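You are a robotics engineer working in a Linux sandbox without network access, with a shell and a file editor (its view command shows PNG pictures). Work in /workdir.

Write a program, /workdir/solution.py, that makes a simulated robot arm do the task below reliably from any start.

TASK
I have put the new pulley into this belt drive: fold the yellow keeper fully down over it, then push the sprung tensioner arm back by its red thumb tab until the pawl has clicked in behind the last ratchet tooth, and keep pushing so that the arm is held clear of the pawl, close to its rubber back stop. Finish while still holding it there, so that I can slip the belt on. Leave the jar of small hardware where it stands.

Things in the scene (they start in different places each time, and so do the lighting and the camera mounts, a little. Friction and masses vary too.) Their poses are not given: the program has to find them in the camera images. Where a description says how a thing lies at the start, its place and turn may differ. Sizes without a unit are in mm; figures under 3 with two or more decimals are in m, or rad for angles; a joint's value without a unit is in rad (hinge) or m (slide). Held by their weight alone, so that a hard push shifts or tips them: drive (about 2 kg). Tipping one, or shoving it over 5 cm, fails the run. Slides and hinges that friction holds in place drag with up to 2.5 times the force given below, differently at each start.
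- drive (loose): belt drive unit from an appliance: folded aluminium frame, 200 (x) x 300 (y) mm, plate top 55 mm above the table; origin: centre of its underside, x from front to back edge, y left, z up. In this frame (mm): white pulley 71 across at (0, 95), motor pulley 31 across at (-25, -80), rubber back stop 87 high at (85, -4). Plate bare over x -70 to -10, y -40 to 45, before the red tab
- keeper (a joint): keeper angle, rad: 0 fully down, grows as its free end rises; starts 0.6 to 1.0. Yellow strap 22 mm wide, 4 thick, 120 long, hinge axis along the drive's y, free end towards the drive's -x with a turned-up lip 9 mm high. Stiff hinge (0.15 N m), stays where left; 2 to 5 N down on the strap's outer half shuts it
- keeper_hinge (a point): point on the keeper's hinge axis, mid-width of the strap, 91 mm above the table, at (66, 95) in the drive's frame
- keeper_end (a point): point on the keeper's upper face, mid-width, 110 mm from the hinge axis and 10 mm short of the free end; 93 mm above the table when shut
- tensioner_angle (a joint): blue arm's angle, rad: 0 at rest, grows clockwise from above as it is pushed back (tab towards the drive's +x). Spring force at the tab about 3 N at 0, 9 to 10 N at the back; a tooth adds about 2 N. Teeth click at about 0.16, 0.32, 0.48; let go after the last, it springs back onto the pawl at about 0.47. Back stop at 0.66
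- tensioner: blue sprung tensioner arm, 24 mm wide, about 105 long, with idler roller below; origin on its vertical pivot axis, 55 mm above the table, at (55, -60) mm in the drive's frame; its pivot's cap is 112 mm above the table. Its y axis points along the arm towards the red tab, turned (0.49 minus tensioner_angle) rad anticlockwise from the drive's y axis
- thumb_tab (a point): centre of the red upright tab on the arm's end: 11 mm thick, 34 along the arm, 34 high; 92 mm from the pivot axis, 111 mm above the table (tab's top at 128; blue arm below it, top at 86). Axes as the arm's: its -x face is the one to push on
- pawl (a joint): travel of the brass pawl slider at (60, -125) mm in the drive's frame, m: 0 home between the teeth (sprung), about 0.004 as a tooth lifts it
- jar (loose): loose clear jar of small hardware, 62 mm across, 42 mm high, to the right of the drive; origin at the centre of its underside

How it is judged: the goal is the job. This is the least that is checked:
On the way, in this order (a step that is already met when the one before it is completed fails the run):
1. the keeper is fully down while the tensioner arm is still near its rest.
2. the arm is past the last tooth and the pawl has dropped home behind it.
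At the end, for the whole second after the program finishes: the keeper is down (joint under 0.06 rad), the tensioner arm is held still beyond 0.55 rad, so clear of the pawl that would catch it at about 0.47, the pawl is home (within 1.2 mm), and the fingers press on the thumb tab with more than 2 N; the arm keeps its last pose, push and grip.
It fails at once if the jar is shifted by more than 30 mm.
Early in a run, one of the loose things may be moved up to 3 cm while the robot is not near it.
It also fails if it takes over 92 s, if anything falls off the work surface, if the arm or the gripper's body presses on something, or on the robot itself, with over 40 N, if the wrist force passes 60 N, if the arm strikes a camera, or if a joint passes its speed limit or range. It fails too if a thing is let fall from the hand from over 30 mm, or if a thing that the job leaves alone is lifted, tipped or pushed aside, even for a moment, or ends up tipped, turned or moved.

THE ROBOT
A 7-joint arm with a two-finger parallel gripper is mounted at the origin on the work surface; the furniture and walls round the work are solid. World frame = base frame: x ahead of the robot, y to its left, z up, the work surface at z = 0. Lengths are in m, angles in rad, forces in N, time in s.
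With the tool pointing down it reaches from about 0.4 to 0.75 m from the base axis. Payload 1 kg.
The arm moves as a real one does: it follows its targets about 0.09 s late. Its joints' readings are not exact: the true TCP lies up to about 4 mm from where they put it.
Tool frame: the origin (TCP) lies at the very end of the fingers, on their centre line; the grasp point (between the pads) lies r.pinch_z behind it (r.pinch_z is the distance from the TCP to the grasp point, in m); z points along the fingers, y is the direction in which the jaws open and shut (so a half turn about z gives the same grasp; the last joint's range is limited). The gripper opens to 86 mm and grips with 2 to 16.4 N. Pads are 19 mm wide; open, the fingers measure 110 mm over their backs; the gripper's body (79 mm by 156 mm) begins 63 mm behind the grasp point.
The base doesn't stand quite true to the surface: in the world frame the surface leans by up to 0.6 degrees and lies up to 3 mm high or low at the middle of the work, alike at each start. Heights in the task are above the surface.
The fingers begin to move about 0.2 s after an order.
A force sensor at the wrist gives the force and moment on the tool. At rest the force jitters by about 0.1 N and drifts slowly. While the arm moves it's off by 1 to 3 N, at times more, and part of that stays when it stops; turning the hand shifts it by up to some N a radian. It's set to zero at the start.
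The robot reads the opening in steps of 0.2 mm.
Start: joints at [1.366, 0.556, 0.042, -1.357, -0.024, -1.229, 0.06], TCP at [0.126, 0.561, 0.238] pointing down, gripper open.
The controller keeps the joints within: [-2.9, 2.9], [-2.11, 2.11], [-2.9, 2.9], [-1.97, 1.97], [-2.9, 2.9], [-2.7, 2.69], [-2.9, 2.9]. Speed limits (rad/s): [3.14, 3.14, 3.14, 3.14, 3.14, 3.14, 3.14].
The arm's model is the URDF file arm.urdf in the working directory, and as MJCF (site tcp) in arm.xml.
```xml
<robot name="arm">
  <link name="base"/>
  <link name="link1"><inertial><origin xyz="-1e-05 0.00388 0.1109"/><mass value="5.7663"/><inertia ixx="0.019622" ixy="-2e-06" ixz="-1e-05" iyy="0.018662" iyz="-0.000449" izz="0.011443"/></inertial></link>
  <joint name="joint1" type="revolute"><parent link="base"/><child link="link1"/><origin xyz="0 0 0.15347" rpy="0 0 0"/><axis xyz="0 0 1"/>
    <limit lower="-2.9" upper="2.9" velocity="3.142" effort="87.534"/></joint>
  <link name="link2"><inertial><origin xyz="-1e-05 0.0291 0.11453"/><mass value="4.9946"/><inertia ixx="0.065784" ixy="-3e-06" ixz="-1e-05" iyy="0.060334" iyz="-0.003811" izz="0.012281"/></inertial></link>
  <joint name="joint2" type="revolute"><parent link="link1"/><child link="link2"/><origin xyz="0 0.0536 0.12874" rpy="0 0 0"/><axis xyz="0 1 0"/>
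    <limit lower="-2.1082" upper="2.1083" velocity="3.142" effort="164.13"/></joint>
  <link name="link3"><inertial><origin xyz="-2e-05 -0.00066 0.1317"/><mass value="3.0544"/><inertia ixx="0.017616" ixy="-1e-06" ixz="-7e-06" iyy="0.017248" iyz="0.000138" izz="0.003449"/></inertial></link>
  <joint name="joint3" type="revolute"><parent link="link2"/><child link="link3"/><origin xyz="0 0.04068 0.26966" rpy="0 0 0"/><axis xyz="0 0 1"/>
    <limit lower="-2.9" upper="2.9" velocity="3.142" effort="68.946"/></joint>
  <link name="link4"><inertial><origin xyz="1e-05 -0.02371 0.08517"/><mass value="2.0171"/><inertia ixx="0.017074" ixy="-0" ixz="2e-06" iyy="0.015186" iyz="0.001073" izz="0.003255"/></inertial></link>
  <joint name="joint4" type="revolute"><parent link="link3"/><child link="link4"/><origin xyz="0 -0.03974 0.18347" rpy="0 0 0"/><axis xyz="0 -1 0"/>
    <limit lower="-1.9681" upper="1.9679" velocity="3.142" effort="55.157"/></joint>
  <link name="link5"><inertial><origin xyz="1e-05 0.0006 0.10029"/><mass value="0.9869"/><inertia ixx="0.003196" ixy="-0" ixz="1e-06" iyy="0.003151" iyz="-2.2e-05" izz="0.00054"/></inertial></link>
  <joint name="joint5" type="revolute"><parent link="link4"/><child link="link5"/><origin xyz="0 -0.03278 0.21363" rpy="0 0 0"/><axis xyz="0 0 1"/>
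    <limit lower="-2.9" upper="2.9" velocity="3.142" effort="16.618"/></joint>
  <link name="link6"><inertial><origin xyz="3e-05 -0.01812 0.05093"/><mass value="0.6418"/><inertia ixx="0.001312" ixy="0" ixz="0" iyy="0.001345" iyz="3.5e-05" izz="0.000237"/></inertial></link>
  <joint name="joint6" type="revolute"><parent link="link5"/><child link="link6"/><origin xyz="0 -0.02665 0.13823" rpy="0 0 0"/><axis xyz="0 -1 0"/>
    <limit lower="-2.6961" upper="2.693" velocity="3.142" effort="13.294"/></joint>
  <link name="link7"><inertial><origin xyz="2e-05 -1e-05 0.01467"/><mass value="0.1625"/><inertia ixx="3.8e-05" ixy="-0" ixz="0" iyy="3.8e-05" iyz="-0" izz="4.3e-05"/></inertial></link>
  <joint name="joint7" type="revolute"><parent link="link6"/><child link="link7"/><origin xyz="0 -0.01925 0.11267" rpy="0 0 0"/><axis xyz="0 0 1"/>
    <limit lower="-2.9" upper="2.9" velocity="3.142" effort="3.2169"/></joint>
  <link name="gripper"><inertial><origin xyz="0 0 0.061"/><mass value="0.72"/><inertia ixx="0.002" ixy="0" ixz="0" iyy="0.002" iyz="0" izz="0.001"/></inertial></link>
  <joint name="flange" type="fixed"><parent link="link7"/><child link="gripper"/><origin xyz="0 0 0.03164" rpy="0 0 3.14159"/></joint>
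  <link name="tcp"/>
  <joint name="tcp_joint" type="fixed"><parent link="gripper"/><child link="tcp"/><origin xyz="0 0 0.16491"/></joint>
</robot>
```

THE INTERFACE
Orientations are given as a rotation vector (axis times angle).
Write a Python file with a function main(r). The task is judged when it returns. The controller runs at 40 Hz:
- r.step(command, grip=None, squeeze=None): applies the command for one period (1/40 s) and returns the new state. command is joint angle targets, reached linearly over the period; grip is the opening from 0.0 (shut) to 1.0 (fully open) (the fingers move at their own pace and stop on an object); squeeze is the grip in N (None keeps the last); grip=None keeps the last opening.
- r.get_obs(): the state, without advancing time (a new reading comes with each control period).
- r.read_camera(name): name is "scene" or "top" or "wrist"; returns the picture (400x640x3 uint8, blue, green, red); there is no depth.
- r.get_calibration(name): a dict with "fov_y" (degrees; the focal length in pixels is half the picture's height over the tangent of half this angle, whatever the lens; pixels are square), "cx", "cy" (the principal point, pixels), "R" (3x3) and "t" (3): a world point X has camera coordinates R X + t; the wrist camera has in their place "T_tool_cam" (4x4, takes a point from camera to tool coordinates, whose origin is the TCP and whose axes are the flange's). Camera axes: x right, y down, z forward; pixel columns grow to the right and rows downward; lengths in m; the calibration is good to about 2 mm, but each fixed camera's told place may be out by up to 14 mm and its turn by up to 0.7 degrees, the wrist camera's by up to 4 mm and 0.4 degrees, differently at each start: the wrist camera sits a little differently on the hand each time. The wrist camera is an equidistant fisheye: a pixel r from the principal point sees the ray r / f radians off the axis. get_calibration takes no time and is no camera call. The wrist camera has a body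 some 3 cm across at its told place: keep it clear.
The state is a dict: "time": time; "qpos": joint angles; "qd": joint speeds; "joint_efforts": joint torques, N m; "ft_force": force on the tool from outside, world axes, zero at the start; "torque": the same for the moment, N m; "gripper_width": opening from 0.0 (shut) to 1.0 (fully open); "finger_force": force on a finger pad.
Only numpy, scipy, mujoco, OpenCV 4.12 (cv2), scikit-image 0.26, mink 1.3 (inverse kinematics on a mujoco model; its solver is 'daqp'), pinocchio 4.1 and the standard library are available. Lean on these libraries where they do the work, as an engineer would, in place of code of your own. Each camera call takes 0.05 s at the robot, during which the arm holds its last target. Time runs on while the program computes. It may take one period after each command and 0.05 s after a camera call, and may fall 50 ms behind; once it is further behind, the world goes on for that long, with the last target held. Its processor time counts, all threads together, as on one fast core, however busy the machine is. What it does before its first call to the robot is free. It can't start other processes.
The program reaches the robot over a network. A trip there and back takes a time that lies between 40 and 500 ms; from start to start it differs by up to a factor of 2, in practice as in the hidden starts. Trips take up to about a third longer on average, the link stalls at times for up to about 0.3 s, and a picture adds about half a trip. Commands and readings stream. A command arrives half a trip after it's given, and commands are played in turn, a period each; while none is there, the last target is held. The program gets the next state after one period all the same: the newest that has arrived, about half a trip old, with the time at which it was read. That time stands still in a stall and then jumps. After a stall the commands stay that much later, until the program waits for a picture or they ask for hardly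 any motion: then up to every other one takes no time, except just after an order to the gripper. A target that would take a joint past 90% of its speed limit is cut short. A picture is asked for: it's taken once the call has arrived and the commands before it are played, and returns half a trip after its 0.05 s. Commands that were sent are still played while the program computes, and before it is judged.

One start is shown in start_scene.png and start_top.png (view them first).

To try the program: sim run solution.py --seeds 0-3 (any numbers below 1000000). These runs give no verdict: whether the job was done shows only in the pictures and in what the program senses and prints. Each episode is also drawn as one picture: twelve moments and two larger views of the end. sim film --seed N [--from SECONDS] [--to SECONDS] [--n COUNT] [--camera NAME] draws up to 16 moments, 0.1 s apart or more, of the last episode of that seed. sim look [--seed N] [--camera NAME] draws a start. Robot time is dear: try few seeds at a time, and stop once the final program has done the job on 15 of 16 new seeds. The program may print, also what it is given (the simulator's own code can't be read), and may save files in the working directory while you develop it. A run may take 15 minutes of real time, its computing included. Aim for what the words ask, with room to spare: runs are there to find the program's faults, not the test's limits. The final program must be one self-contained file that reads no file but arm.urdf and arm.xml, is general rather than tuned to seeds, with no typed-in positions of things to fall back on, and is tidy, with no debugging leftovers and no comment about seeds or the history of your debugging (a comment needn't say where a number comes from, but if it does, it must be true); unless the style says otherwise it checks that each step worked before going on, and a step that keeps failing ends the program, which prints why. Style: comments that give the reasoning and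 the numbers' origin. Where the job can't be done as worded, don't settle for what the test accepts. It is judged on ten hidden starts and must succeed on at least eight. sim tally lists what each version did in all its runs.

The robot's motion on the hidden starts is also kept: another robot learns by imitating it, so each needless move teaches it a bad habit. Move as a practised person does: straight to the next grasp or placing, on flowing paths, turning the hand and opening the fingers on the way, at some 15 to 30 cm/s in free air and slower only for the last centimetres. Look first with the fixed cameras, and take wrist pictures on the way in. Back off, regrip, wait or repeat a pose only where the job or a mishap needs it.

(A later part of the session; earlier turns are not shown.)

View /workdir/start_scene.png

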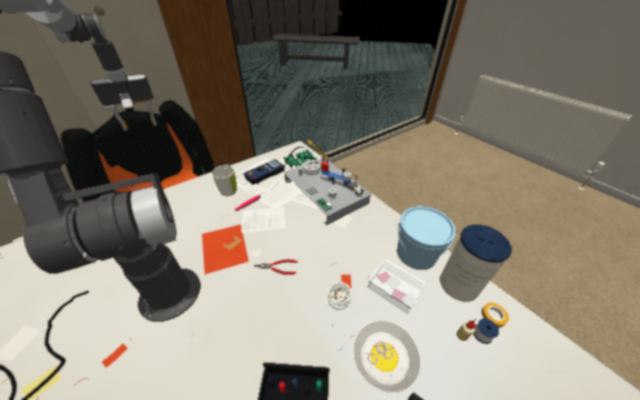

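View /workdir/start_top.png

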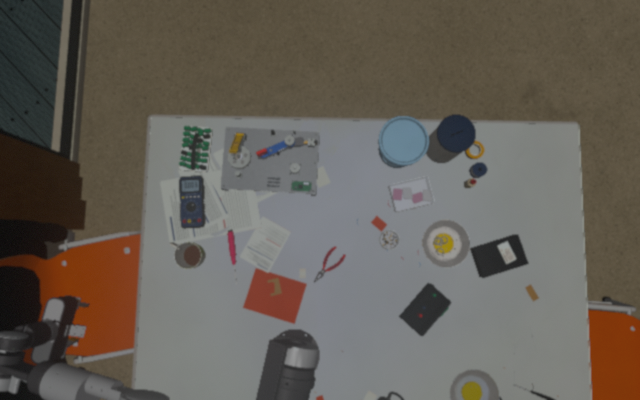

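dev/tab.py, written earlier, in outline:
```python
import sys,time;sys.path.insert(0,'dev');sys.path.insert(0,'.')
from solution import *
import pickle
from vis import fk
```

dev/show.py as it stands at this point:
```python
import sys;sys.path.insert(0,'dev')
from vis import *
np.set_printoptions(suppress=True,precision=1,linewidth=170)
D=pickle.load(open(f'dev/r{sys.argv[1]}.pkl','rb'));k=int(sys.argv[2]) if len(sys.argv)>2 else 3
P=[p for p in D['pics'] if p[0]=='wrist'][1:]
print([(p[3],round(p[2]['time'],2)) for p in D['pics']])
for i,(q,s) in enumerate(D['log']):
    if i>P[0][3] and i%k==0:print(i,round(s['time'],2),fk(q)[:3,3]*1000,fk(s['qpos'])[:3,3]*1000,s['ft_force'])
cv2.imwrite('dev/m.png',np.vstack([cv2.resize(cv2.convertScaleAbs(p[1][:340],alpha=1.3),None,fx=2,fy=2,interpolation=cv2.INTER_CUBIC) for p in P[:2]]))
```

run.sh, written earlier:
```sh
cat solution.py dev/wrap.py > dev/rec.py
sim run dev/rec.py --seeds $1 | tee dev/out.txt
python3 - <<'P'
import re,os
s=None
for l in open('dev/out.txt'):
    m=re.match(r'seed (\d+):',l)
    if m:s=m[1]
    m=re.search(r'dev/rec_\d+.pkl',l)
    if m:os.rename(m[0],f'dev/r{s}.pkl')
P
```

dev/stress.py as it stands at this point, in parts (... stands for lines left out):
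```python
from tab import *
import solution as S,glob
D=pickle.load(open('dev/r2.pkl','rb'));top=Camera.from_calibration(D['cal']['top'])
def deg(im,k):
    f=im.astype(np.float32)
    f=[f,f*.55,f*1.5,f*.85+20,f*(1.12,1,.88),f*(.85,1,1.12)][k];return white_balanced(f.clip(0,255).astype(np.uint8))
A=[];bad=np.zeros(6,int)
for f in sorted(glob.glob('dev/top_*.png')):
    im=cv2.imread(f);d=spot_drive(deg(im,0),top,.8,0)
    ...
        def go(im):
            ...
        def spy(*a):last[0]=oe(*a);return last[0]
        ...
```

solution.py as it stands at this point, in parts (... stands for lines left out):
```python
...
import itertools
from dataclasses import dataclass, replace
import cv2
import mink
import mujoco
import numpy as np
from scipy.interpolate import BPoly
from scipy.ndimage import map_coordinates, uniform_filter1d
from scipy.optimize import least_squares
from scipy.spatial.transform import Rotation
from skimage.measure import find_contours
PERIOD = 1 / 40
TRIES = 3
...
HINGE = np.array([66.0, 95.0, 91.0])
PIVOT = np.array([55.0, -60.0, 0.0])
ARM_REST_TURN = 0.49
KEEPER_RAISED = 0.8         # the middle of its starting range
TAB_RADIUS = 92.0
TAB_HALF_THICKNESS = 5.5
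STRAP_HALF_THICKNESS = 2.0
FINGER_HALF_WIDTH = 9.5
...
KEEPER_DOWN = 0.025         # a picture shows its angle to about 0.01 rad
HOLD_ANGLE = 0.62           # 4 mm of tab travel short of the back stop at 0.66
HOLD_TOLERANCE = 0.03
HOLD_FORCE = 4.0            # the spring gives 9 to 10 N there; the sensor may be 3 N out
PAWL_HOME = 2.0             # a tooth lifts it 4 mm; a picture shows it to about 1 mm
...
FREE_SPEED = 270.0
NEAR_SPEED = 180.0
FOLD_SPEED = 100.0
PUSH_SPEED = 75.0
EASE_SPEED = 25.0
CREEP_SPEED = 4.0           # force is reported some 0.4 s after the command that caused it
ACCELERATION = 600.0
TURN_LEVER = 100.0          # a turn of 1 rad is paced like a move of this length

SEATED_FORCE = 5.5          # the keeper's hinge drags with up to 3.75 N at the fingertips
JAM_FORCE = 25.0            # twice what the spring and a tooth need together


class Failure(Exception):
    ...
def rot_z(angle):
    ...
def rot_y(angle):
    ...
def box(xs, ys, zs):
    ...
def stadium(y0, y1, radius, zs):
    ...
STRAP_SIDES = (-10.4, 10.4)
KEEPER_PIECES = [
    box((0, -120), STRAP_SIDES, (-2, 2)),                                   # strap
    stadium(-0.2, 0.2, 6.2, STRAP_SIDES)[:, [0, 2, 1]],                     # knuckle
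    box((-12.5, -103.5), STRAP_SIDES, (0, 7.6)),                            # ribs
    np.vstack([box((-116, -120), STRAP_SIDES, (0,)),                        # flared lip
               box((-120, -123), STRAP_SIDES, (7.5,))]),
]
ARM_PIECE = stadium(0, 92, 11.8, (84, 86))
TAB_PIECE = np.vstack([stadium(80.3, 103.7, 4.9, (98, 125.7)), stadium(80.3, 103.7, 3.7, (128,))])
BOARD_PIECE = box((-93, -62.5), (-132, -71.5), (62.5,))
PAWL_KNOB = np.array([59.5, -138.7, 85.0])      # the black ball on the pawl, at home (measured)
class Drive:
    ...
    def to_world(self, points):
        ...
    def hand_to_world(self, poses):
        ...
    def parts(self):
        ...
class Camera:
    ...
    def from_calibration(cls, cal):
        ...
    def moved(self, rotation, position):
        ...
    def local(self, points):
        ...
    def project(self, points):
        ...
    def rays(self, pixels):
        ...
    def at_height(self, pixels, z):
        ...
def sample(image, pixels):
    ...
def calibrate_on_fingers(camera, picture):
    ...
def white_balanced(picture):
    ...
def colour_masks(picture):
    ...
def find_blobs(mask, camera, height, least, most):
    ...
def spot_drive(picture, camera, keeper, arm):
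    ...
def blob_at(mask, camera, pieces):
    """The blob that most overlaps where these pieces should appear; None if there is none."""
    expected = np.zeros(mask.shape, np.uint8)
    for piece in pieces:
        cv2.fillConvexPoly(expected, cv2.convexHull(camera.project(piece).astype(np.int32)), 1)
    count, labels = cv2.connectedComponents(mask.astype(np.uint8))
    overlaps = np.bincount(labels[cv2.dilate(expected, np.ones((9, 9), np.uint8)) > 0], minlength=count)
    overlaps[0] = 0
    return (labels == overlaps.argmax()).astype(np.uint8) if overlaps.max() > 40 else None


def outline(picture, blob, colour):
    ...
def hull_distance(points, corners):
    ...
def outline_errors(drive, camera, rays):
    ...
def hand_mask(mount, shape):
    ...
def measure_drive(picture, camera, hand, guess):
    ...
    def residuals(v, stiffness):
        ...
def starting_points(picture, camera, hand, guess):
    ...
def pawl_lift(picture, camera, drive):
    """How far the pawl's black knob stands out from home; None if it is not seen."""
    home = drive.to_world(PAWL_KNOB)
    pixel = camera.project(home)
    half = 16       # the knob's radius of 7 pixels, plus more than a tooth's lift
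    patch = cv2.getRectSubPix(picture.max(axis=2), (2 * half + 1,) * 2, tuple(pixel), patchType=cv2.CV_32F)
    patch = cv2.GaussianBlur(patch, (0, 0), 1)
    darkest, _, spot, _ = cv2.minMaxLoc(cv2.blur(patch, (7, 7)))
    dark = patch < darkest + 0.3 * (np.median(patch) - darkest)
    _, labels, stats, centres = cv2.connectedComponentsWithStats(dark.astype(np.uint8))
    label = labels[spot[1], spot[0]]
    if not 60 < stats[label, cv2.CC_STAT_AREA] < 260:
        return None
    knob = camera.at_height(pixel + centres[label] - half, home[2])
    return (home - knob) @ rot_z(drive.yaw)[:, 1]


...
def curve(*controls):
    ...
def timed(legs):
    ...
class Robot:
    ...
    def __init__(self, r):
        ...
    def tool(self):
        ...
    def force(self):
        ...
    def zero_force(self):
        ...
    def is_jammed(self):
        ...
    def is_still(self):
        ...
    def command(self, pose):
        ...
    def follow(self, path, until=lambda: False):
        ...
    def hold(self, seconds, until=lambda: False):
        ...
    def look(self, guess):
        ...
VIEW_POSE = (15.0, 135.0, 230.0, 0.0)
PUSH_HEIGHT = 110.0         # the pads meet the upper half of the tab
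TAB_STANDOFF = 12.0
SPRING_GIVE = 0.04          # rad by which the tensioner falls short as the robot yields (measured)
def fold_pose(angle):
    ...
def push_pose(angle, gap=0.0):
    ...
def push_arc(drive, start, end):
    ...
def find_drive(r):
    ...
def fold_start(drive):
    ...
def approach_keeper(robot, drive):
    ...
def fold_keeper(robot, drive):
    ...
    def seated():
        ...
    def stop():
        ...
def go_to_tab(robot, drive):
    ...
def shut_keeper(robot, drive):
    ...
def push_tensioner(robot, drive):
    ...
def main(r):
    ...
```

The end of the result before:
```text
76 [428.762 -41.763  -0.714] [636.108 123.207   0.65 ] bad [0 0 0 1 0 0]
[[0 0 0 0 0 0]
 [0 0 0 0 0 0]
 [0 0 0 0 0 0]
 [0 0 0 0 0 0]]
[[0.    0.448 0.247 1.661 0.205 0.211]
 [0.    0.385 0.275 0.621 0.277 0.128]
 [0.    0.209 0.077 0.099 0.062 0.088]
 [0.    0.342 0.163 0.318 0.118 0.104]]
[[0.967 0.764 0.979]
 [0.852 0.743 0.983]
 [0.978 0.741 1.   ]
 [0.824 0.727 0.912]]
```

```bash
cd /workdir; python3 - <<'E'
import sys;sys.path.insert(0,'dev')
from tab import *
cal=pickle.load(open('dev/r2.pkl','rb'))['cal']
class F:
    def __init__(s):s.q=np.array([1.366,.556,.042,-1.357,-.024,-1.229,.06]);s.v=0
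    def get_obs(s):return dict(qpos=s.q,ft_force=np.zeros(3),qd=np.zeros(7))
    def get_calibration(s,n):return cal[n]
    def step(s,q,grip):s.v=max(s.v,np.abs(q-s.q).max()*40);s.q=np.array(q);return s.get_obs()
import solution as S
for x,y,a in itertools.product((420,660),(-60,140),(-.75,.75)):
    f=F();rb=Robot(f);d=Drive(np.array([x,y,0.]),a,.9,0);rb.look=lambda g:(g,0,0);o=[]
    def rep():R,p=rb.tool();o.append((np.arccos(-R[2,2]).round(2).item(),np.linalg.norm(p-rb.pose[:3]).round(1).item()))
    approach_keeper(rb,d);rep();fold_keeper(rb,d);rep();go_to_tab(rb,d);rep();rb.follow(push_arc(d,0,.66));rep();print(x,y,a,o,round(f.v,2),f.q.round(2))
E
sed -n '/^# -.* motion/,$p' solution.py
```

```text
420 -60 -0.75 [(0.0, 0.0), (0.0, 0.0), (0.01, 0.0), (0.0, 0.0)] 4.43 [-0.1   0.56 -0.   -1.8   0.   -0.79  0.82]
420 -60 0.75 [(0.01, 0.0), (0.07, 0.2), (0.01, 0.0), (0.0, 0.0)] 1.8 [ 0.12  0.5  -0.08 -1.93  0.06 -0.72 -0.57]
420 140 -0.75 [(nan, 0.0), (0.0, 0.0), (0.0, 0.0), (0.0, 0.0)] 1.55 [ 0.3   0.57 -0.   -1.76  0.   -0.81  1.22]
420 140 0.75 [(nan, 0.0), (0.02, 0.1), (0.0, 0.0), (0.0, 0.0)] 2.8 [ 0.48  0.55 -0.   -1.82  0.   -0.78 -0.1 ]
660 -60 -0.75 [(nan, 0.0), (nan, 0.0), (0.0, 0.0), (0.0, 0.0)] 3.88 [-0.07  1.03 -0.   -0.82  0.   -1.29  0.85]
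660 -60 0.75 [(nan, 0.0), (nan, 0.0), (0.0, 0.0), (0.0, 0.0)] 1.55 [ 0.04  0.9  -0.   -1.08  0.   -1.15 -0.54]
660 140 -0.75 [(nan, 0.0), (0.0, 0.0), (0.0, 0.0), (0.0, 0.0)] 70.74 [ 0.21  1.05 -0.   -0.77  0.   -1.32  1.13]
660 140 0.75 [(0.0, 0.0), (nan, 0.0), (0.0, 0.0), (0.0, 0.0)] 1.55 [ 0.32  0.98 -0.   -0.93  0.   -1.23 -0.26]
# ---------------------------------------------------------------- motion

def curve(*controls):
    """Hand poses along the Bezier curve with these control poses."""
    return BPoly(np.array(controls, float)[:, None], [0, 1])(np.linspace(0, 1, 60))


def timed(legs):
    """One pose per control period along (poses, speed) legs, without a stop between legs."""
    poses = np.vstack([leg for leg, _ in legs])
    speeds = np.concatenate([np.broadcast_to(speed, len(leg)) for leg, speed in legs]).astype(float)
    lengths = np.linalg.norm(np.diff(poses, axis=0) * (1, 1, 1, TURN_LEVER), axis=1)
    along = np.r_[0, np.cumsum(lengths)]
    marks, step = np.linspace(0, along[-1], 1000, retstep=True)
    # The fastest profile that starts and ends at rest, within the speeds and the acceleration.
    squares = np.interp(marks, along, speeds) ** 2
    squares[[0, -1]] = 0.0
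    gain = 2 * ACCELERATION * marks
    squares = np.minimum.accumulate(squares - gain) + gain
    squares = np.minimum.accumulate((squares + gain)[::-1])[::-1] - gain
    speeds = np.sqrt(np.maximum(squares, 0))
    times = np.r_[0, np.cumsum(2 * step / (speeds[1:] + speeds[:-1] + 1e-9))]
    ticks = np.arange(-2 * PERIOD, times[-1] + 3 * PERIOD, PERIOD)
    reached = np.interp(ticks, times, marks)
    path = np.column_stack([np.interp(reached, along, column) for column in poses.T])
    return uniform_filter1d(path, 5, axis=0, mode="nearest")    # rounds off the acceleration


class Robot:
    """Cartesian moves, force watching and wrist pictures on top of the joint interface."""

    def __init__(self, r):
        self.r = r
        model = mujoco.MjModel.from_xml_path("arm.xml")
        self.target, self.actual = mink.Configuration(model), mink.Configuration(model)
        self.limits = [mink.ConfigurationLimit(model, min_distance_from_limits=0.04)]
        # Close to the base the elbow runs out of range: there the hand leans, the TCP stays true.
        self.reach = mink.FrameTask("tcp", "site", position_cost=1.0, orientation_cost=0.03)
        self.posture = mink.PostureTask(model, cost=[0, 0, 0.002, 0, 0.002, 0, 0])
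        self.posture.set_target(np.zeros(model.nq))

        self.state = r.get_obs()
        self.target.update(self.state["qpos"])
        rotation, position = self.tool()
        self.pose = np.r_[position, np.arctan2(rotation[1, 0], rotation[0, 0])]
        self.force_offset = np.zeros(3)
        self.mount = Camera.from_calibration(r.get_calibration("wrist"))

    def tool(self):
        """The tool's rotation and position according to the newest joint readings."""
        self.actual.update(self.state["qpos"])
        tcp = self.actual.get_transform_frame_to_world("tcp", "site")
        return tcp.rotation().as_matrix(), 1000 * tcp.translation()

    def force(self):
        return self.state["ft_force"] - self.force_offset

    def zero_force(self):
        self.force_offset = np.array(self.state["ft_force"])

    def is_jammed(self):
        return np.linalg.norm(self.force()) > JAM_FORCE

    def is_still(self):
        return np.abs(self.state["qd"]).max() < 0.04

    def command(self, pose):
        down = mink.SO3.from_matrix(Rotation.from_euler("xz", (np.pi, pose[3])).as_matrix())
        self.reach.set_target(mink.SE3.from_rotation_and_translation(down, pose[:3] / 1000))
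        for _ in range(2):
            change = mink.solve_ik(self.target, [self.reach, self.posture], 1.0, "daqp",
                                   damping=1e-6, limits=self.limits)
            self.target.integrate_inplace(change, 1.0)
        self.pose = pose
        self.state = self.r.step(self.target.q, grip=0.0)

    def follow(self, path, until=lambda: False):
        """Stream the poses; returns True if it stopped because `until` came true."""
        for pose in path:
            self.command(pose)
            if until():
                return True
        return False

    def hold(self, seconds, until=lambda: False):
        return self.follow([self.pose] * round(seconds / PERIOD), until)

    def look(self, guess):
        """Measure the drive in a wrist picture.  Returns it, the picture and the camera."""
        self.hold(0.1)      # the arm trails its targets by 0.09 s
        for _ in range(TRIES):
            picture = white_balanced(self.r.read_camera("wrist"))
            self.state = self.r.get_obs()
            if not self.is_still():     # after a stall the newest reading may date from the move
                self.hold(0.5, self.is_still)
            camera = self.mount.moved(*self.tool())
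            hand = hand_mask(self.mount, picture.shape[:2])
            for start in starting_points(picture, camera, hand, guess):
                drive = measure_drive(picture, camera, hand, start)
                if drive is not None:
                    return drive, picture, camera
        raise Failure("the wrist camera cannot make out the drive")


# ---------------------------------------------------------------- the job

# Above the raised keeper (its lip reaches 200 mm) and a little to its left, on the way in:
# from there the fingers do not hide it and its slope shows.
VIEW_POSE = (15.0, 135.0, 230.0, 0.0)
PUSH_HEIGHT = 110.0         # the pads meet the upper half of the tab
TAB_STANDOFF = 12.0
SPRING_GIVE = 0.04          # rad by which the tensioner falls short as the robot yields (measured)


def fold_pose(angle):
    """Hand pose, in the drive's frame, with the fingertips' front edge on the keeper.

    The edge starts 90 mm out, where the raised lip clears the fingers, and slides to 101 mm,
    so that the fingertips end up between the lip and the boss (measured: out to 75 mm).
    """
    radius = np.interp(angle, (0, 1), (101, 90))
    edge = HINGE + rot_y(angle) @ (-radius, 0, STRAP_HALF_THICKNESS)
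    return np.r_[edge + (FINGER_HALF_WIDTH, 0, 0), 0.0]


def push_pose(angle, gap=0.0):
    """Hand pose, in the drive's frame, with the fingers' side square to the tab's face."""
    turn = ARM_REST_TURN - angle
    offset = (-TAB_HALF_THICKNESS - FINGER_HALF_WIDTH - gap, TAB_RADIUS, PUSH_HEIGHT)
    return np.r_[PIVOT + rot_z(turn) @ offset, turn]


def push_arc(drive, start, end):
    return drive.hand_to_world([push_pose(angle) for angle in np.linspace(start, end, 60)])


def find_drive(r):
    camera = Camera.from_calibration(r.get_calibration("top"))
    for _ in range(TRIES):
        drive = spot_drive(white_balanced(r.read_camera("top")), camera, KEEPER_RAISED, 0.0)
        if drive is not None:
            return drive
    raise Failure("the top camera cannot find the drive")


def fold_start(drive):
    """The angle on the keeper's arc at which the fingertips are some 14 mm off the strap."""
    return np.clip(drive.keeper + 0.15, 0.3, 1.15)


def approach_keeper(robot, drive):
    """Come in above the keeper and down behind its strap, measuring the drive at both places.

    The first picture makes the descent safe.  The second is the one to fold by: the drive may
    still be moved while the hand is as far off as the viewing pose.
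    """
    view = drive.hand_to_world(VIEW_POSE)
    risen = np.r_[robot.pose[:2], max(robot.pose[2], view[2]), robot.pose[3]]
    robot.follow(timed([(curve(robot.pose, risen, risen, view), FREE_SPEED)]))
    drive = robot.look(drive)[0]

    poised = drive.hand_to_world(fold_pose(fold_start(drive)))
    above = np.r_[poised[:2], robot.pose[2] - 10, poised[3]]
    robot.follow(timed([(curve(robot.pose, above, poised), NEAR_SPEED)]))
    return replace(robot.look(drive)[0], keeper=drive.keeper)   # its slope no longer shows


def fold_keeper(robot, drive):
    """Fold the strap along its arc; True if it is felt to seat."""
    angles = np.linspace(fold_start(drive), 0.012, 60)
    arc = drive.hand_to_world([fold_pose(angle) for angle in angles])
    offset = robot.pose - arc[0]
    legs = []
    if np.linalg.norm(offset[:3]) > 8:
        # The drive was moved: step across to the strap, backing off if it has come closer.
        away = (arc[0] - arc[1]) / np.linalg.norm(arc[0] - arc[1])
        back = 1.5 * max(-offset @ away, 0) * away
        legs.append((curve(robot.pose, robot.pose + back, arc[0] + 8 * away, arc[0]), FOLD_SPEED))
    else:
        arc += offset * np.linspace(1, -1, len(arc)).clip(0)[:, None]   # gone by half-way down
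    legs.append((arc, np.interp(angles, (0, 0.2), (EASE_SPEED, FOLD_SPEED))))
    legs.append((np.linspace(arc[-1], arc[-1] - (0, 0, 7, 0), 20), CREEP_SPEED))
    seat_height = drive.hand_to_world(fold_pose(0.0))[2]

    def seated():
        # At another height the fingers have met something else, such as the pulley.
        return robot.force()[2] > SEATED_FORCE and abs(robot.tool()[1][2] - seat_height) < 4

    def stop():
        return seated() or robot.is_jammed()

    robot.zero_force()
    if not robot.follow(timed(legs), stop):
        robot.hold(0.5, stop)
    return seated()


def go_to_tab(robot, drive):
    """Lift clear of the keeper's ribs and swing round the tab's end, turning to face it."""
    end = push_pose(0.0, TAB_STANDOFF)
    lifted = robot.pose + (0, 0, 28, 0)
    wide = drive.hand_to_world(end + (-20, 10, 10, -0.1))
    path = curve(robot.pose, lifted, lifted, wide, drive.hand_to_world(end))
    speeds = np.interp(path[:, 2] - robot.pose[2], (4, 12), (1.5 * EASE_SPEED, NEAR_SPEED))
    robot.follow(timed([(path, speeds)]))


def shut_keeper(robot, drive):
    """Fold the keeper; returns the drive as seen from before the tab, with the keeper down."""
    for _ in range(TRIES):
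        drive = approach_keeper(robot, drive)
        if fold_keeper(robot, drive):
            go_to_tab(robot, drive)
            drive = robot.look(replace(drive, keeper=0.0))[0]
            if drive.keeper < KEEPER_DOWN:
                return drive
    raise Failure("the keeper will not go fully down")


def push_tensioner(robot, drive):
    """Push the arm over the teeth to the holding angle, and check by sight and by force."""
    aim = HOLD_ANGLE + SPRING_GIVE
    arc = push_arc(drive, drive.arm, aim)
    path = timed([(np.linspace(robot.pose, arc[0], 15), PUSH_SPEED),
                  (arc, np.interp(np.linspace(0, 1, len(arc)), (0.7, 1), (PUSH_SPEED, EASE_SPEED)))])
    robot.zero_force()
    for _ in range(TRIES + 1):
        if robot.follow(path, robot.is_jammed):
            raise Failure("the tensioner arm is jammed")
        seen, picture, camera = robot.look(replace(drive, arm=HOLD_ANGLE))
        short = HOLD_ANGLE - seen.arm
        if abs(short) < HOLD_TOLERANCE:
            break
        if abs(short) > 0.15:
            raise Failure("the tensioner arm has not followed the fingers")
        path = timed([(push_arc(drive, aim, aim + short), EASE_SPEED)])
        aim += short
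    else:
        raise Failure(f"the tensioner arm stays at {seen.arm:.2f} rad")

    push = -robot.force() @ robot.tool()[0][:, 0]
    if push < HOLD_FORCE:
        raise Failure(f"the fingers press on the tab with only {push:.1f} N")
    lift = pawl_lift(picture, camera, seen)
    if lift is None or lift > PAWL_HOME:
        raise Failure("the pawl is not seen to be home")
    print(f"Keeper down, pawl home, tensioner held at {seen.arm:.2f} rad with {push:.0f} N.")


def main(r):
    robot = Robot(r)
    robot.mount = calibrate_on_fingers(robot.mount, r.read_camera("wrist"))
    try:
        push_tensioner(robot, shut_keeper(robot, find_drive(r)))
    except Failure as reason:
        print(f"Stopped: {reason}.")
<stdin>:12: RuntimeWarning: invalid value encountered in arccos
```

```bash
cd /workdir; python3 - <<'E'
s=open('solution.py').read()
def rep(a,b):
    global s
    assert a in s,a
    s=s.replace(a,b)
rep('''        self.limits = [mink.ConfigurationLimit(model, min_distance_from_limits=0.04)]
        # Close to the base the elbow runs out of range: there the hand leans, the TCP stays true.
''','''        model.joint("joint4").range[1] = -0.5   # never straighten the elbow into its singularity
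        speeds = {model.joint(i).name: JOINT_SPEED for i in range(model.njnt)}
        self.limits = [mink.ConfigurationLimit(model, min_distance_from_limits=0.04),
                       mink.VelocityLimit(model, speeds)]
        # Where the elbow runs out of range, near or far, the hand leans and the TCP stays true.
''')
rep('''[self.reach, self.posture], 1.0, "daqp",''','''[self.reach, self.posture], PERIOD / 2, "daqp",''')
rep("integrate_inplace(change, 1.0)","integrate_inplace(change, PERIOD / 2)")
rep("TURN_LEVER = 100.0","JOINT_SPEED = 2.2           # rad/s, 70% of the joints' limit\nTURN_LEVER = 100.0")
rep('''    path = timed([(np.linspace(robot.pose, arc[0], 15), PUSH_SPEED),
                  (arc, np.interp(np.linspace(0, 1, len(arc)), (0.7, 1), (PUSH_SPEED, EASE_SPEED)))])
''','''    speeds = np.interp(np.linspace(0, 1, len(arc)), (0.7, 1), (PUSH_SPEED, EASE_SPEED))
    path = timed([(np.linspace(robot.pose, arc[0], 15), PUSH_SPEED), (arc, speeds)])
''')
rep('''    patch = cv2.getRectSubPix(picture.max(axis=2), (2 * half + 1,) * 2, tuple(pixel), patchType=cv2.CV_32F)
''','''    patch = cv2.getRectSubPix(picture.max(axis=2), (2 * half + 1,) * 2, tuple(pixel),
                              patchType=cv2.CV_32F)
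''')
rep('''    overlaps = np.bincount(labels[cv2.dilate(expected, np.ones((9, 9), np.uint8)) > 0], minlength=count)
''','''    expected = cv2.dilate(expected, np.ones((9, 9), np.uint8))
    overlaps = np.bincount(labels[expected > 0], minlength=count)
''')
open('solution.py','w').write(s)
E
python3 - <<'E'
import sys;sys.path.insert(0,'dev')
from tab import *
cal=pickle.load(open('dev/r2.pkl','rb'))['cal']
class F:
    def __init__(s):s.q=np.array([1.366,.556,.042,-1.357,-.024,-1.229,.06]);s.v=0
    def get_obs(s):return dict(qpos=s.q,ft_force=np.zeros(3),qd=np.zeros(7))
    def get_calibration(s,n):return cal[n]
    def step(s,q,grip):s.v=max(s.v,np.abs(q-s.q).max()*40);s.q=np.array(q);return s.get_obs()
for x,y,a in itertools.product((420,660),(-60,140),(-.75,.75)):
    f=F();rb=Robot(f);d=Drive(np.array([x,y,0.]),a,.9,0);o=[]
    def rep():R,p=rb.tool();o.append((np.arccos(min(1,-R[2,2])).round(2).item(),np.linalg.norm(p-rb.pose[:3]).round(1).item()))
    rb.look=lambda g:(g,rep(),0)
    approach_keeper(rb,d);fold_keeper(rb,d);rep();go_to_tab(rb,d);rep();rb.follow(timed([(np.vstack([rb.pose,push_arc(d,0,.66)]),75)]));rep();print(x,y,a,o,round(f.v,2))
E
sed -n '1,135p' solution.py; awk 'length>100' solution.py
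```

```text
420 -60 -0.75 [(0.0, 0.0), (0.0, 0.0), (0.0, 0.0), (0.01, 0.0), (0.0, 0.0)] 1.75
420 -60 0.75 [(0.01, 0.0), (0.01, 0.0), (0.07, 0.2), (0.01, 0.0), (0.0, 0.0)] 1.52
420 140 -0.75 [(0.0, 0.0), (0.0, 0.0), (0.0, 0.0), (0.0, 0.0), (0.0, 0.0)] 1.52
420 140 0.75 [(0.0, 0.0), (0.0, 0.0), (0.02, 0.1), (0.0, 0.0), (0.0, 0.0)] 1.52
660 -60 -0.75 [(0.04, 0.1), (0.0, 0.0), (0.0, 0.0), (0.0, 0.0), (0.0, 0.0)] 2.2
660 -60 0.75 [(0.0, 0.0), (0.0, 0.0), (0.0, 0.0), (0.0, 0.0), (0.0, 0.0)] 1.52
660 140 -0.75 [(0.1, 0.3), (0.02, 0.1), (0.0, 0.0), (0.0, 0.0), (0.0, 0.0)] 2.2
660 140 0.75 [(0.0, 0.0), (0.0, 0.0), (0.0, 0.0), (0.0, 0.0), (0.0, 0.0)] 1.52
"""Fold the belt drive's keeper down, then push its tensioner back and hold it there.

The top camera finds the drive to a few centimetres.  Wrist pictures then give its pose and
both joint angles to a millimetre or two, by fitting a model of its coloured parts to their
outlines.  Both pushes are made with the shut fingertips, along the arc of the part's hinge.

Lengths are in mm, angles in rad, forces in N.  A hand pose is (x, y, z, yaw) of the TCP with
the fingers pointing down.  Sizes come from the task's description unless marked "measured",
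which means measured in wrist pictures.
"""
import itertools
from dataclasses import dataclass, replace

import cv2
import mink
import mujoco
import numpy as np
from scipy.interpolate import BPoly
from scipy.ndimage import map_coordinates, uniform_filter1d
from scipy.optimize import least_squares
from scipy.spatial.transform import Rotation
from skimage.measure import find_contours

PERIOD = 1 / 40
TRIES = 3

# The drive, in its own frame.
HINGE = np.array([66.0, 95.0, 91.0])
PIVOT = np.array([55.0, -60.0, 0.0])
ARM_REST_TURN = 0.49
KEEPER_RAISED = 0.8         # the middle of its starting range
TAB_RADIUS = 92.0
TAB_HALF_THICKNESS = 5.5
STRAP_HALF_THICKNESS = 2.0
FINGER_HALF_WIDTH = 9.5

# What counts as done.
KEEPER_DOWN = 0.025         # a picture shows its angle to about 0.01 rad
HOLD_ANGLE = 0.62           # 4 mm of tab travel short of the back stop at 0.66
HOLD_TOLERANCE = 0.03
HOLD_FORCE = 4.0            # the spring gives 9 to 10 N there; the sensor may be 3 N out
PAWL_HOME = 2.0             # a tooth lifts it 4 mm; a picture shows it to about 1 mm

# Speeds in mm/s.
FREE_SPEED = 270.0
NEAR_SPEED = 180.0
FOLD_SPEED = 100.0
PUSH_SPEED = 75.0
EASE_SPEED = 25.0
CREEP_SPEED = 4.0           # force is reported some 0.4 s after the command that caused it
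ACCELERATION = 600.0
JOINT_SPEED = 2.2           # rad/s, 70% of the joints' limit
TURN_LEVER = 100.0          # a turn of 1 rad is paced like a move of this length

SEATED_FORCE = 5.5          # the keeper's hinge drags with up to 3.75 N at the fingertips
JAM_FORCE = 25.0            # twice what the spring and a tooth need together


class Failure(Exception):
    """A step cannot be done; the message says why."""


# ---------------------------------------------------------------- geometry

def rot_z(angle):
    c, s = np.cos(angle), np.sin(angle)
    return np.array([[c, -s, 0], [s, c, 0], [0, 0, 1]])


def rot_y(angle):
    c, s = np.cos(angle), np.sin(angle)
    return np.array([[c, 0, s], [0, 1, 0], [-s, 0, c]])


def box(xs, ys, zs):
    return np.array(list(itertools.product(xs, ys, zs)), float)


def stadium(y0, y1, radius, zs):
    """Corners of an upright prism with round ends centred on (0, y0) and (0, y1)."""
    a = np.linspace(0, np.pi, 7)
    x, y = radius * np.cos(a), radius * np.sin(a)
    return np.vstack([np.c_[np.r_[x, x], np.r_[y1 + y, y0 - y], np.full(14, z)] for z in zs])


# Convex pieces of the coloured parts, in the frames of hinge, pivot and drive.  They are
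# measured, starting from the described sizes: rounded edges make the parts look a little slimmer.
STRAP_SIDES = (-10.4, 10.4)
KEEPER_PIECES = [
    box((0, -120), STRAP_SIDES, (-2, 2)),                                   # strap
    stadium(-0.2, 0.2, 6.2, STRAP_SIDES)[:, [0, 2, 1]],                     # knuckle
    box((-12.5, -103.5), STRAP_SIDES, (0, 7.6)),                            # ribs
    np.vstack([box((-116, -120), STRAP_SIDES, (0,)),                        # flared lip
               box((-120, -123), STRAP_SIDES, (7.5,))]),
]
ARM_PIECE = stadium(0, 92, 11.8, (84, 86))
TAB_PIECE = np.vstack([stadium(80.3, 103.7, 4.9, (98, 125.7)), stadium(80.3, 103.7, 3.7, (128,))])
BOARD_PIECE = box((-93, -62.5), (-132, -71.5), (62.5,))
PAWL_KNOB = np.array([59.5, -138.7, 85.0])      # the black ball on the pawl, at home (measured)


@dataclass
class Drive:
    """The drive's pose in the world and its two joint angles."""
    origin: np.ndarray
    yaw: float
    keeper: float
    arm: float

    def to_world(self, points):
        return points @ rot_z(self.yaw).T + self.origin

    def hand_to_world(self, poses):
        poses = np.asarray(poses, float)
        return np.concatenate([self.to_world(poses[..., :3]), poses[..., 3:] + self.yaw], axis=-1)

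    def parts(self):
        """World corners of the convex pieces, by colour."""
        fold, swing = rot_y(self.keeper).T, rot_z(ARM_REST_TURN - self.arm).T
        return {"yellow": [self.to_world(piece @ fold + HINGE) for piece in KEEPER_PIECES],
                "blue": [self.to_world(ARM_PIECE @ swing + PIVOT)],
                "red": [self.to_world(TAB_PIECE @ swing + PIVOT)],
                "green": [self.to_world(BOARD_PIECE)]}


@dataclass
class Camera:
    """A camera whose pose takes camera coordinates to those of the world or the tool."""
    focal: float
    centre: np.ndarray
    rotation: np.ndarray
    position: np.ndarray
    fisheye: bool

    @classmethod
```

```bash
cd /workdir; python3 - <<'E'
s=open('solution.py').read()
s=s.replace('''Wrist pictures then give its pose and
both joint angles to a millimetre or two, by fitting a model of its coloured parts to their
outlines.  Both pushes are made with the shut fingertips, along the arc of the part's hinge.''','''Wrist pictures then give its pose and
both joint angles, by fitting a model of its coloured parts to their outlines.  Both pushes are
made with the shut fingertips, along the arc about the part's hinge.''')
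s=s.replace('''    print(f"Keeper down, pawl home, tensioner held at {seen.arm:.2f} rad with {push:.0f} N.")''','''    print(f"Keeper down ({drive.keeper:.3f} rad), pawl home ({lift:.1f} mm), "
          f"tensioner held at {seen.arm:.3f} rad with {push:.0f} N.")''')
open('solution.py','w').write(s)
E
sim run solution.py --seeds 200-207
```

```text
seed 200: ran (15.47 s, 0.34 s of it while the program computed)
  peaks (forces smoothed over 0.04 s; joint_speed as a share of its limit): {'wrist_N': 13.32, 'joint_speed': 0.36}
  printed:
    Keeper down (0.007 rad), pawl home (-0.6 mm), tensioner held at 0.637 rad with 9 N.
seed 201: ran (15.52 s, 0.37 s of it while the program computed)
  peaks (forces smoothed over 0.04 s; joint_speed as a share of its limit): {'wrist_N': 14.29, 'joint_speed': 0.37}
  printed:
    Keeper down (-0.001 rad), pawl home (0.5 mm), tensioner held at 0.617 rad with 9 N.
seed 202: ran (14.07 s, 0.33 s of it while the program computed)
  peaks (forces smoothed over 0.04 s; joint_speed as a share of its limit): {'wrist_N': 15.65, 'joint_speed': 0.42}
  printed:
    Keeper down (-0.001 rad), pawl home (0.1 mm), tensioner held at 0.597 rad with 8 N.
seed 203: ran (14.44 s, 0.31 s of it while the program computed)
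  peaks (forces smoothed over 0.04 s; joint_speed as a share of its limit): {'wrist_N': 14.11, 'joint_speed': 0.37}
  printed:
    Keeper down (0.006 rad), pawl home (-0.8 mm), tensioner held at 0.615 rad with 8 N.
seed 204: ran (13.58 s, 0.29 s of it while the program computed)
  peaks (forces smoothed over 0.04 s; joint_speed as a share of its limit): {'wrist_N': 13.91, 'joint_speed': 0.37}
  printed:
    Keeper down (-0.002 rad), pawl home (-0.8 mm), tensioner held at 0.621 rad with 8 N.
seed 205: ran (13.24 s, 0.25 s of it while the program computed)
  peaks (forces smoothed over 0.04 s; joint_speed as a share of its limit): {'wrist_N': 14.66, 'joint_speed': 0.38}
  printed:
    Keeper down (0.004 rad), pawl home (-0.2 mm), tensioner held at 0.611 rad with 9 N.
seed 206: ran (14.41 s, 0.29 s of it while the program computed)
  peaks (forces smoothed over 0.04 s; joint_speed as a share of its limit): {'wrist_N': 13.43, 'joint_speed': 0.36}
  printed:
    Keeper down (0.000 rad), pawl home (-0.1 mm), tensioner held at 0.638 rad with 8 N.
seed 207: ran (14.56 s, 0.3 s of it while the program computed)
  peaks (forces smoothed over 0.04 s; joint_speed as a share of its limit): {'wrist_N': 14.56, 'joint_speed': 0.38}
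  printed:
    Keeper down (0.000 rad), pawl home (-0.7 mm), tensioner held at 0.633 rad with 10 N.
seed 200 drawn, picture: /workdir/pics/film_31_200.png
seed 201 drawn, picture: /workdir/pics/film_31_201.png
seed 202 drawn, picture: /workdir/pics/film_31_202.png
seed 203 drawn, picture: /workdir/pics/film_31_203.png
seed 204 drawn, picture: /workdir/pics/film_31_204.png
seed 205 drawn, picture: /workdir/pics/film_31_205.png
seed 206 drawn, picture: /workdir/pics/film_31_206.png
seed 207 drawn, picture: /workdir/pics/film_31_207.png
8 run
```

View /workdir/pics/film_31_202.png

```bash
cd /workdir; sim run solution.py --seeds 208-215
```

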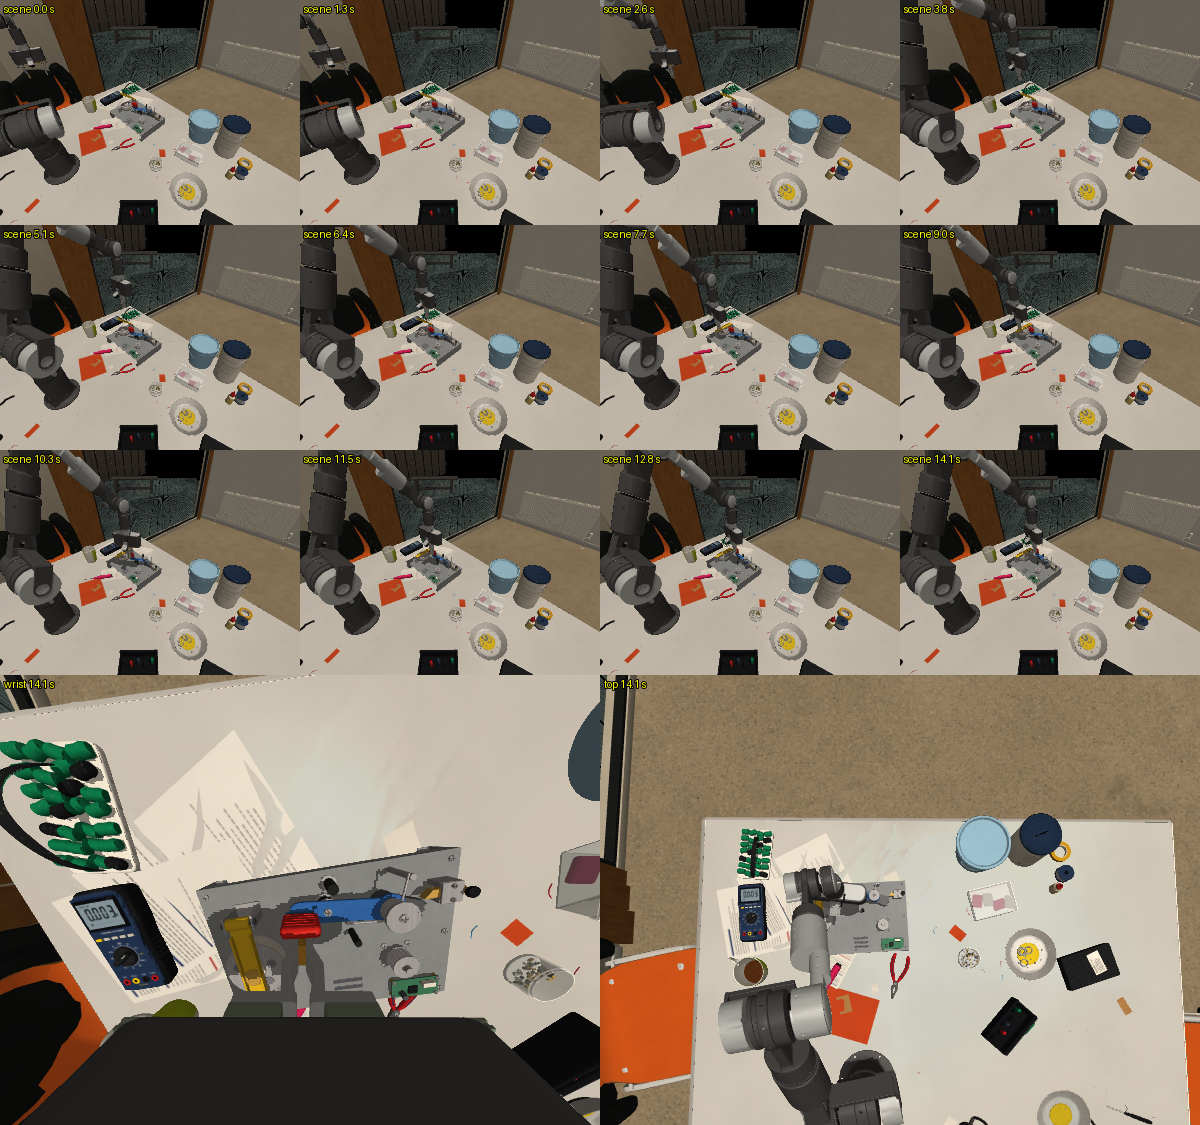

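```text
seed 208: ran (15.02 s, 0.17 s of it while the program computed)
  peaks (forces smoothed over 0.04 s; joint_speed as a share of its limit): {'wrist_N': 14.1, 'joint_speed': 0.36}
  printed:
    Keeper down (-0.001 rad), pawl home (0.6 mm), tensioner held at 0.631 rad with 10 N.
seed 209: ran (14.12 s, 0.18 s of it while the program computed)
  peaks (forces smoothed over 0.04 s; joint_speed as a share of its limit): {'wrist_N': 14.21, 'joint_speed': 0.57}
  printed:
    Stopped: the tensioner arm has not followed the fingers.
seed 210: ran (13.78 s, 0.13 s of it while the program computed)
  peaks (forces smoothed over 0.04 s; joint_speed as a share of its limit): {'wrist_N': 14.51, 'joint_speed': 0.37}
  printed:
    Keeper down (0.004 rad), pawl home (-0.1 mm), tensioner held at 0.611 rad with 9 N.
seed 211: ran (14.15 s, 0.31 s of it while the program computed)
  peaks (forces smoothed over 0.04 s; joint_speed as a share of its limit): {'wrist_N': 14.37, 'joint_speed': 0.37}
  printed:
    Keeper down (0.005 rad), pawl home (-0.2 mm), tensioner held at 0.622 rad with 9 N.
seed 212: ran (13.87 s, 0.15 s of it while the program computed)
  peaks (forces smoothed over 0.04 s; joint_speed as a share of its limit): {'wrist_N': 14.4, 'joint_speed': 0.37}
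  printed:
    Keeper down (-0.006 rad), pawl home (-1.1 mm), tensioner held at 0.629 rad with 9 N.
seed 213: ran (13.63 s, 0.05 s of it while the program computed)
  peaks (forces smoothed over 0.04 s; joint_speed as a share of its limit): {'wrist_N': 12.98, 'joint_speed': 0.36}
  printed:
    Keeper down (0.004 rad), pawl home (-0.0 mm), tensioner held at 0.637 rad with 7 N.
seed 214: ran (15.22 s, 0.13 s of it while the program computed)
  peaks (forces smoothed over 0.04 s; joint_speed as a share of its limit): {'wrist_N': 16.17, 'joint_speed': 0.38}
  printed:
    Keeper down (-0.003 rad), pawl home (-0.4 mm), tensioner held at 0.622 rad with 7 N.
seed 215: ran (13.15 s, 0.27 s of it while the program computed)
  peaks (forces smoothed over 0.04 s; joint_speed as a share of its limit): {'wrist_N': 14.84, 'joint_speed': 0.32}
  printed:
    Keeper down (0.009 rad), pawl home (-1.8 mm), tensioner held at 0.600 rad with 8 N.
seed 208 drawn, picture: /workdir/pics/film_39_208.png
seed 209 drawn, picture: /workdir/pics/film_39_209.png
seed 210 drawn, picture: /workdir/pics/film_39_210.png
seed 211 drawn, picture: /workdir/pics/film_39_211.png
seed 212 drawn, picture: /workdir/pics/film_39_212.png
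seed 213 drawn, picture: /workdir/pics/film_39_213.png
seed 214 drawn, picture: /workdir/pics/film_39_214.png
seed 215 drawn, picture: /workdir/pics/film_39_215.png
8 run
```

View /workdir/pics/film_39_209.png

```bash
cd /workdir; sim film --seed 209 --from 9 --to 13.5 --n 16 --camera wrist; bash dev/run.sh 209; python3 dev/show.py 209 3 | tail -60
```

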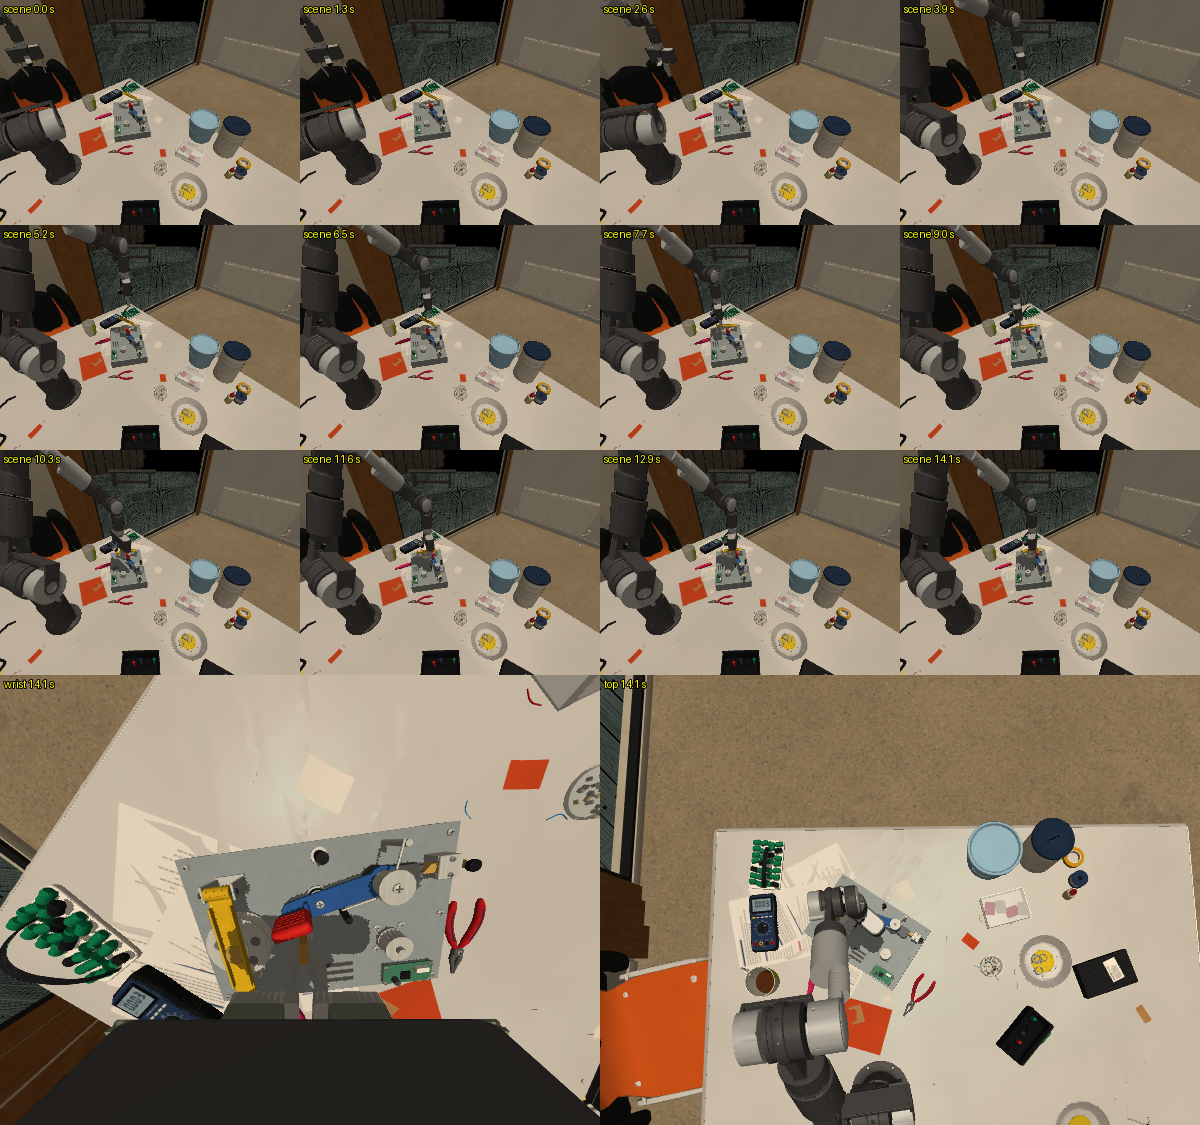

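```text
picture: /workdir/pics/part_4_209.png
seed 209: ran (15.81 s, 0.34 s of it while the program computed)
  peaks (forces smoothed over 0.04 s; joint_speed as a share of its limit): {'wrist_N': 13.84, 'joint_speed': 0.57}
  printed:
    fit [428.976, 34.981, 0.079, -0.548, 0.664, 0.002]
    fit [412.768, 44.516, -0.268, -0.544, 0.887, 0.004]
    fit [413.866, 41.546, 0.707, -0.548, 0.002, -0.0]
    fit [440.683, 32.229, 0.717, -0.584, 0.002, 0.281]
    Stopped: the tensioner arm has not followed the fingers.
    after [-3.8  1.9 -3.3] fit [440.748, 32.021, 0.854, -0.583, 0.004, 0.28]
    dev/rec_2252021.pkl
seed 209 drawn, picture: /workdir/pics/film_40_209.png
1 run
219 7.89 [440.3 138.9  92.7] [441.7 139.   99.9] [ 4.7 -2.7  3.2]
222 7.94 [440.3 138.9  92.4] [441.4 139.1  97.6] [ 4.6 -2.6  3. ]
225 8.04 [440.3 138.9  92.1] [440.2 139.5  94.3] [ 4.1 -2.6  3. ]
228 8.12 [440.3 138.9  91.8] [440.1 139.5  93.8] [ 3.7 -2.4  5.3]
231 8.19 [440.3 138.9  91.6] [440.1 139.5  93.8] [ 3.4 -2.7  6.5]
234 8.26 [440.3 138.9  92.1] [440.1 139.5  93.8] [ 3.  -2.7  7.6]
237 8.33 [440.3 138.9  94.2] [440.1 139.5  93.7] [ 2.7 -2.7  9. ]
240 8.41 [440.2 138.8  98. ] [440.1 139.5  93.7] [ 2.3 -2.7 10.3]
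243 8.48 [439.6 137.9 104.4] [440.2 139.5  93.7] [ 1.9 -2.8 11.6]
246 8.57 [436.7 133.7 111.6] [440.2 139.6  93.6] [ 1.6 -2.7 13.4]
249 8.63 [431.1 125.1 115.9] [440.2 139.5  93.6] [ 1.4 -2.5 14. ]
252 8.7 [425.  115.1 117.4] [440.2 139.6  93.6] [ 1.3 -2.7 13.9]
255 8.79 [419.1 104.7 117.5] [440.1 139.5  93.6] [ 2.9 -2.4 12.4]
258 8.87 [413.8  94.2 117. ] [439.5 139.4  93.9] [ 6.9 -1.2  1.2]
261 8.94 [409.2  83.4 115.9] [429.5 137.2  95.8] [-1.7 -2.8 -1.9]
264 9.02 [406.2  73.3 114.3] [434.7 137.8 106. ] [ 4.4 -0.8  0.2]
267 9.09 [405.2  65.4 112.5] [430.3 131.  112.3] [ 1.5 -1.4 -0.2]
270 9.16 [405.8  60.5 110.8] [423.4 122.5 113.9] [ 1.4 -1.2 -0.4]
273 9.24 [406.6  58.4 109.9] [416.5 111.1 115.5] [ 1.3 -1.4 -0.4]
276 9.31 [406.8  58.  109.7] [413.1 101.6 117.4] [ 1.6 -0.9  0.7]
279 9.38 [406.8  58.  109.7] [407.9  91.3 116.1] [ 1.3 -0.2  0.7]
282 10.13 [406.8  58.  109.7] [405.7  59.1 109.4] [ 1.7 -1.3  0.2]
285 10.21 [407.9  57.7 109.8] [405.7  58.8 109.3] [ 1.9 -1.1 -0.1]
288 10.28 [411.5  56.7 110.1] [405.8  58.5 109.3] [ 1.6 -1.1  0.1]
291 10.36 [416.7  55.3 110.5] [405.8  58.4 109.3] [ 1.5 -1.1  0.2]
294 10.42 [421.4  54.6 110.7] [405.8  58.3 109.3] [ 1.7 -1.3  0.1]
297 10.51 [425.3  54.8 110.7] [405.8  58.2 109.3] [ 1.6 -1.1  0. ]
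300 10.57 [429.1  54.9 110.7] [405.9  58.1 109.3] [ 1.7 -0.8 -0.1]
303 10.66 [433.   54.8 110.7] [406.5  54.9 109.3] [ 1.3 -1.7  0.1]
306 10.73 [436.8  54.6 110.7] [408.9  53.4 107.4] [ 1.5 -1.2 -0.6]
309 10.81 [440.6  54.2 110.7] [413.4  52.4 107.1] [ 1.  -0.7  0.1]
312 10.87 [444.4  53.7 110.7] [417.6  50.9 107.4] [ 2.1 -1.5 -0. ]
315 10.95 [448.2  53.  110.7] [419.2  50.8 107.1] [-2.5 -1.5  2.6]
318 11.03 [451.9  52.2 110.7] [423.6  51.  107. ] [-4.  -0.1  5.2]
321 11.1 [455.6  51.2 110.7] [425.5  51.3 107. ] [-4.7 -0.5  4.5]
324 11.18 [459.3  50.  110.7] [429.3  51.3 106.9] [-4.5 -0.   5.9]
327 11.25 [462.8  48.7 110.7] [432.1  51.3 106.9] [-5.9  0.3  7.1]
330 11.33 [466.1  47.4 110.7] [437.6  50.7 106.7] [-3.9  1.7  5.6]
333 11.41 [468.8  46.2 110.7] [437.7  51.1 107.1] [-5.4  1.2 -1.9]
336 11.48 [471.2  45.1 110.7] [440.5  50.8 107.1] [-6.   1.1 -2.6]
339 11.56 [473.3  44.  110.7] [443.3  50.4 107.1] [-6.   2.3 -2. ]
342 11.62 [475.1  43.  110.7] [446.4  49.6 107.1] [-5.5  1.9 -1.9]
345 11.71 [476.6  42.2 110.7] [451.3  48.  107.1] [-5.   1.3 -3.1]
348 11.78 [477.9  41.4 110.7] [456.1  46.4 107.1] [-3.3  0.7 -4.7]
351 11.86 [478.7  40.9 110.7] [459.4  45.2 107.1] [-3.3  1.1 -3.7]
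354 11.93 [478.8  40.8 110.7] [461.4  44.4 107.1] [-3.3  1.7 -3.4]
357 12.0 [478.8  40.8 110.7] [463.   43.8 107.1] [-4.5  2.  -2.8]
360 12.72 [478.8  40.8 110.7] [469.9  40.4 107.1] [-3.7  1.8 -3.3]
363 12.8 [478.8  40.8 110.7] [469.9  40.4 107.1] [-3.7  2.  -3.3]
366 12.88 [478.8  40.8 110.7] [469.9  40.4 107.1] [-3.8  1.9 -3.4]
369 12.96 [478.8  40.8 110.7] [469.9  40.4 107.1] [-3.7  2.  -3.3]
372 13.03 [478.8  40.8 110.7] [469.9  40.4 107.1] [-3.7  1.9 -3.4]
375 13.11 [478.8  40.8 110.7] [469.9  40.4 107.1] [-3.5  1.8 -3.5]
378 13.18 [478.8  40.8 110.7] [469.9  40.4 107.1] [-3.8  1.9 -3.5]
381 13.26 [478.8  40.8 110.7] [469.9  40.4 107.1] [-3.7  1.9 -3.3]
384 13.32 [478.8  40.8 110.7] [469.9  40.4 107.1] [-3.6  2.  -3.3]
387 13.4 [478.8  40.8 110.7] [469.9  40.4 107.1] [-3.7  2.  -3.3]
390 13.48 [478.8  40.8 110.7] [469.9  40.4 107.1] [-3.8  1.9 -3.3]
393 13.56 [478.8  40.8 110.7] [469.9  40.4 107.1] [-3.7  1.9 -3.4]
396 13.63 [478.8  40.8 110.7] [469.9  40.4 107.1] [-3.6  2.  -3.4]
```

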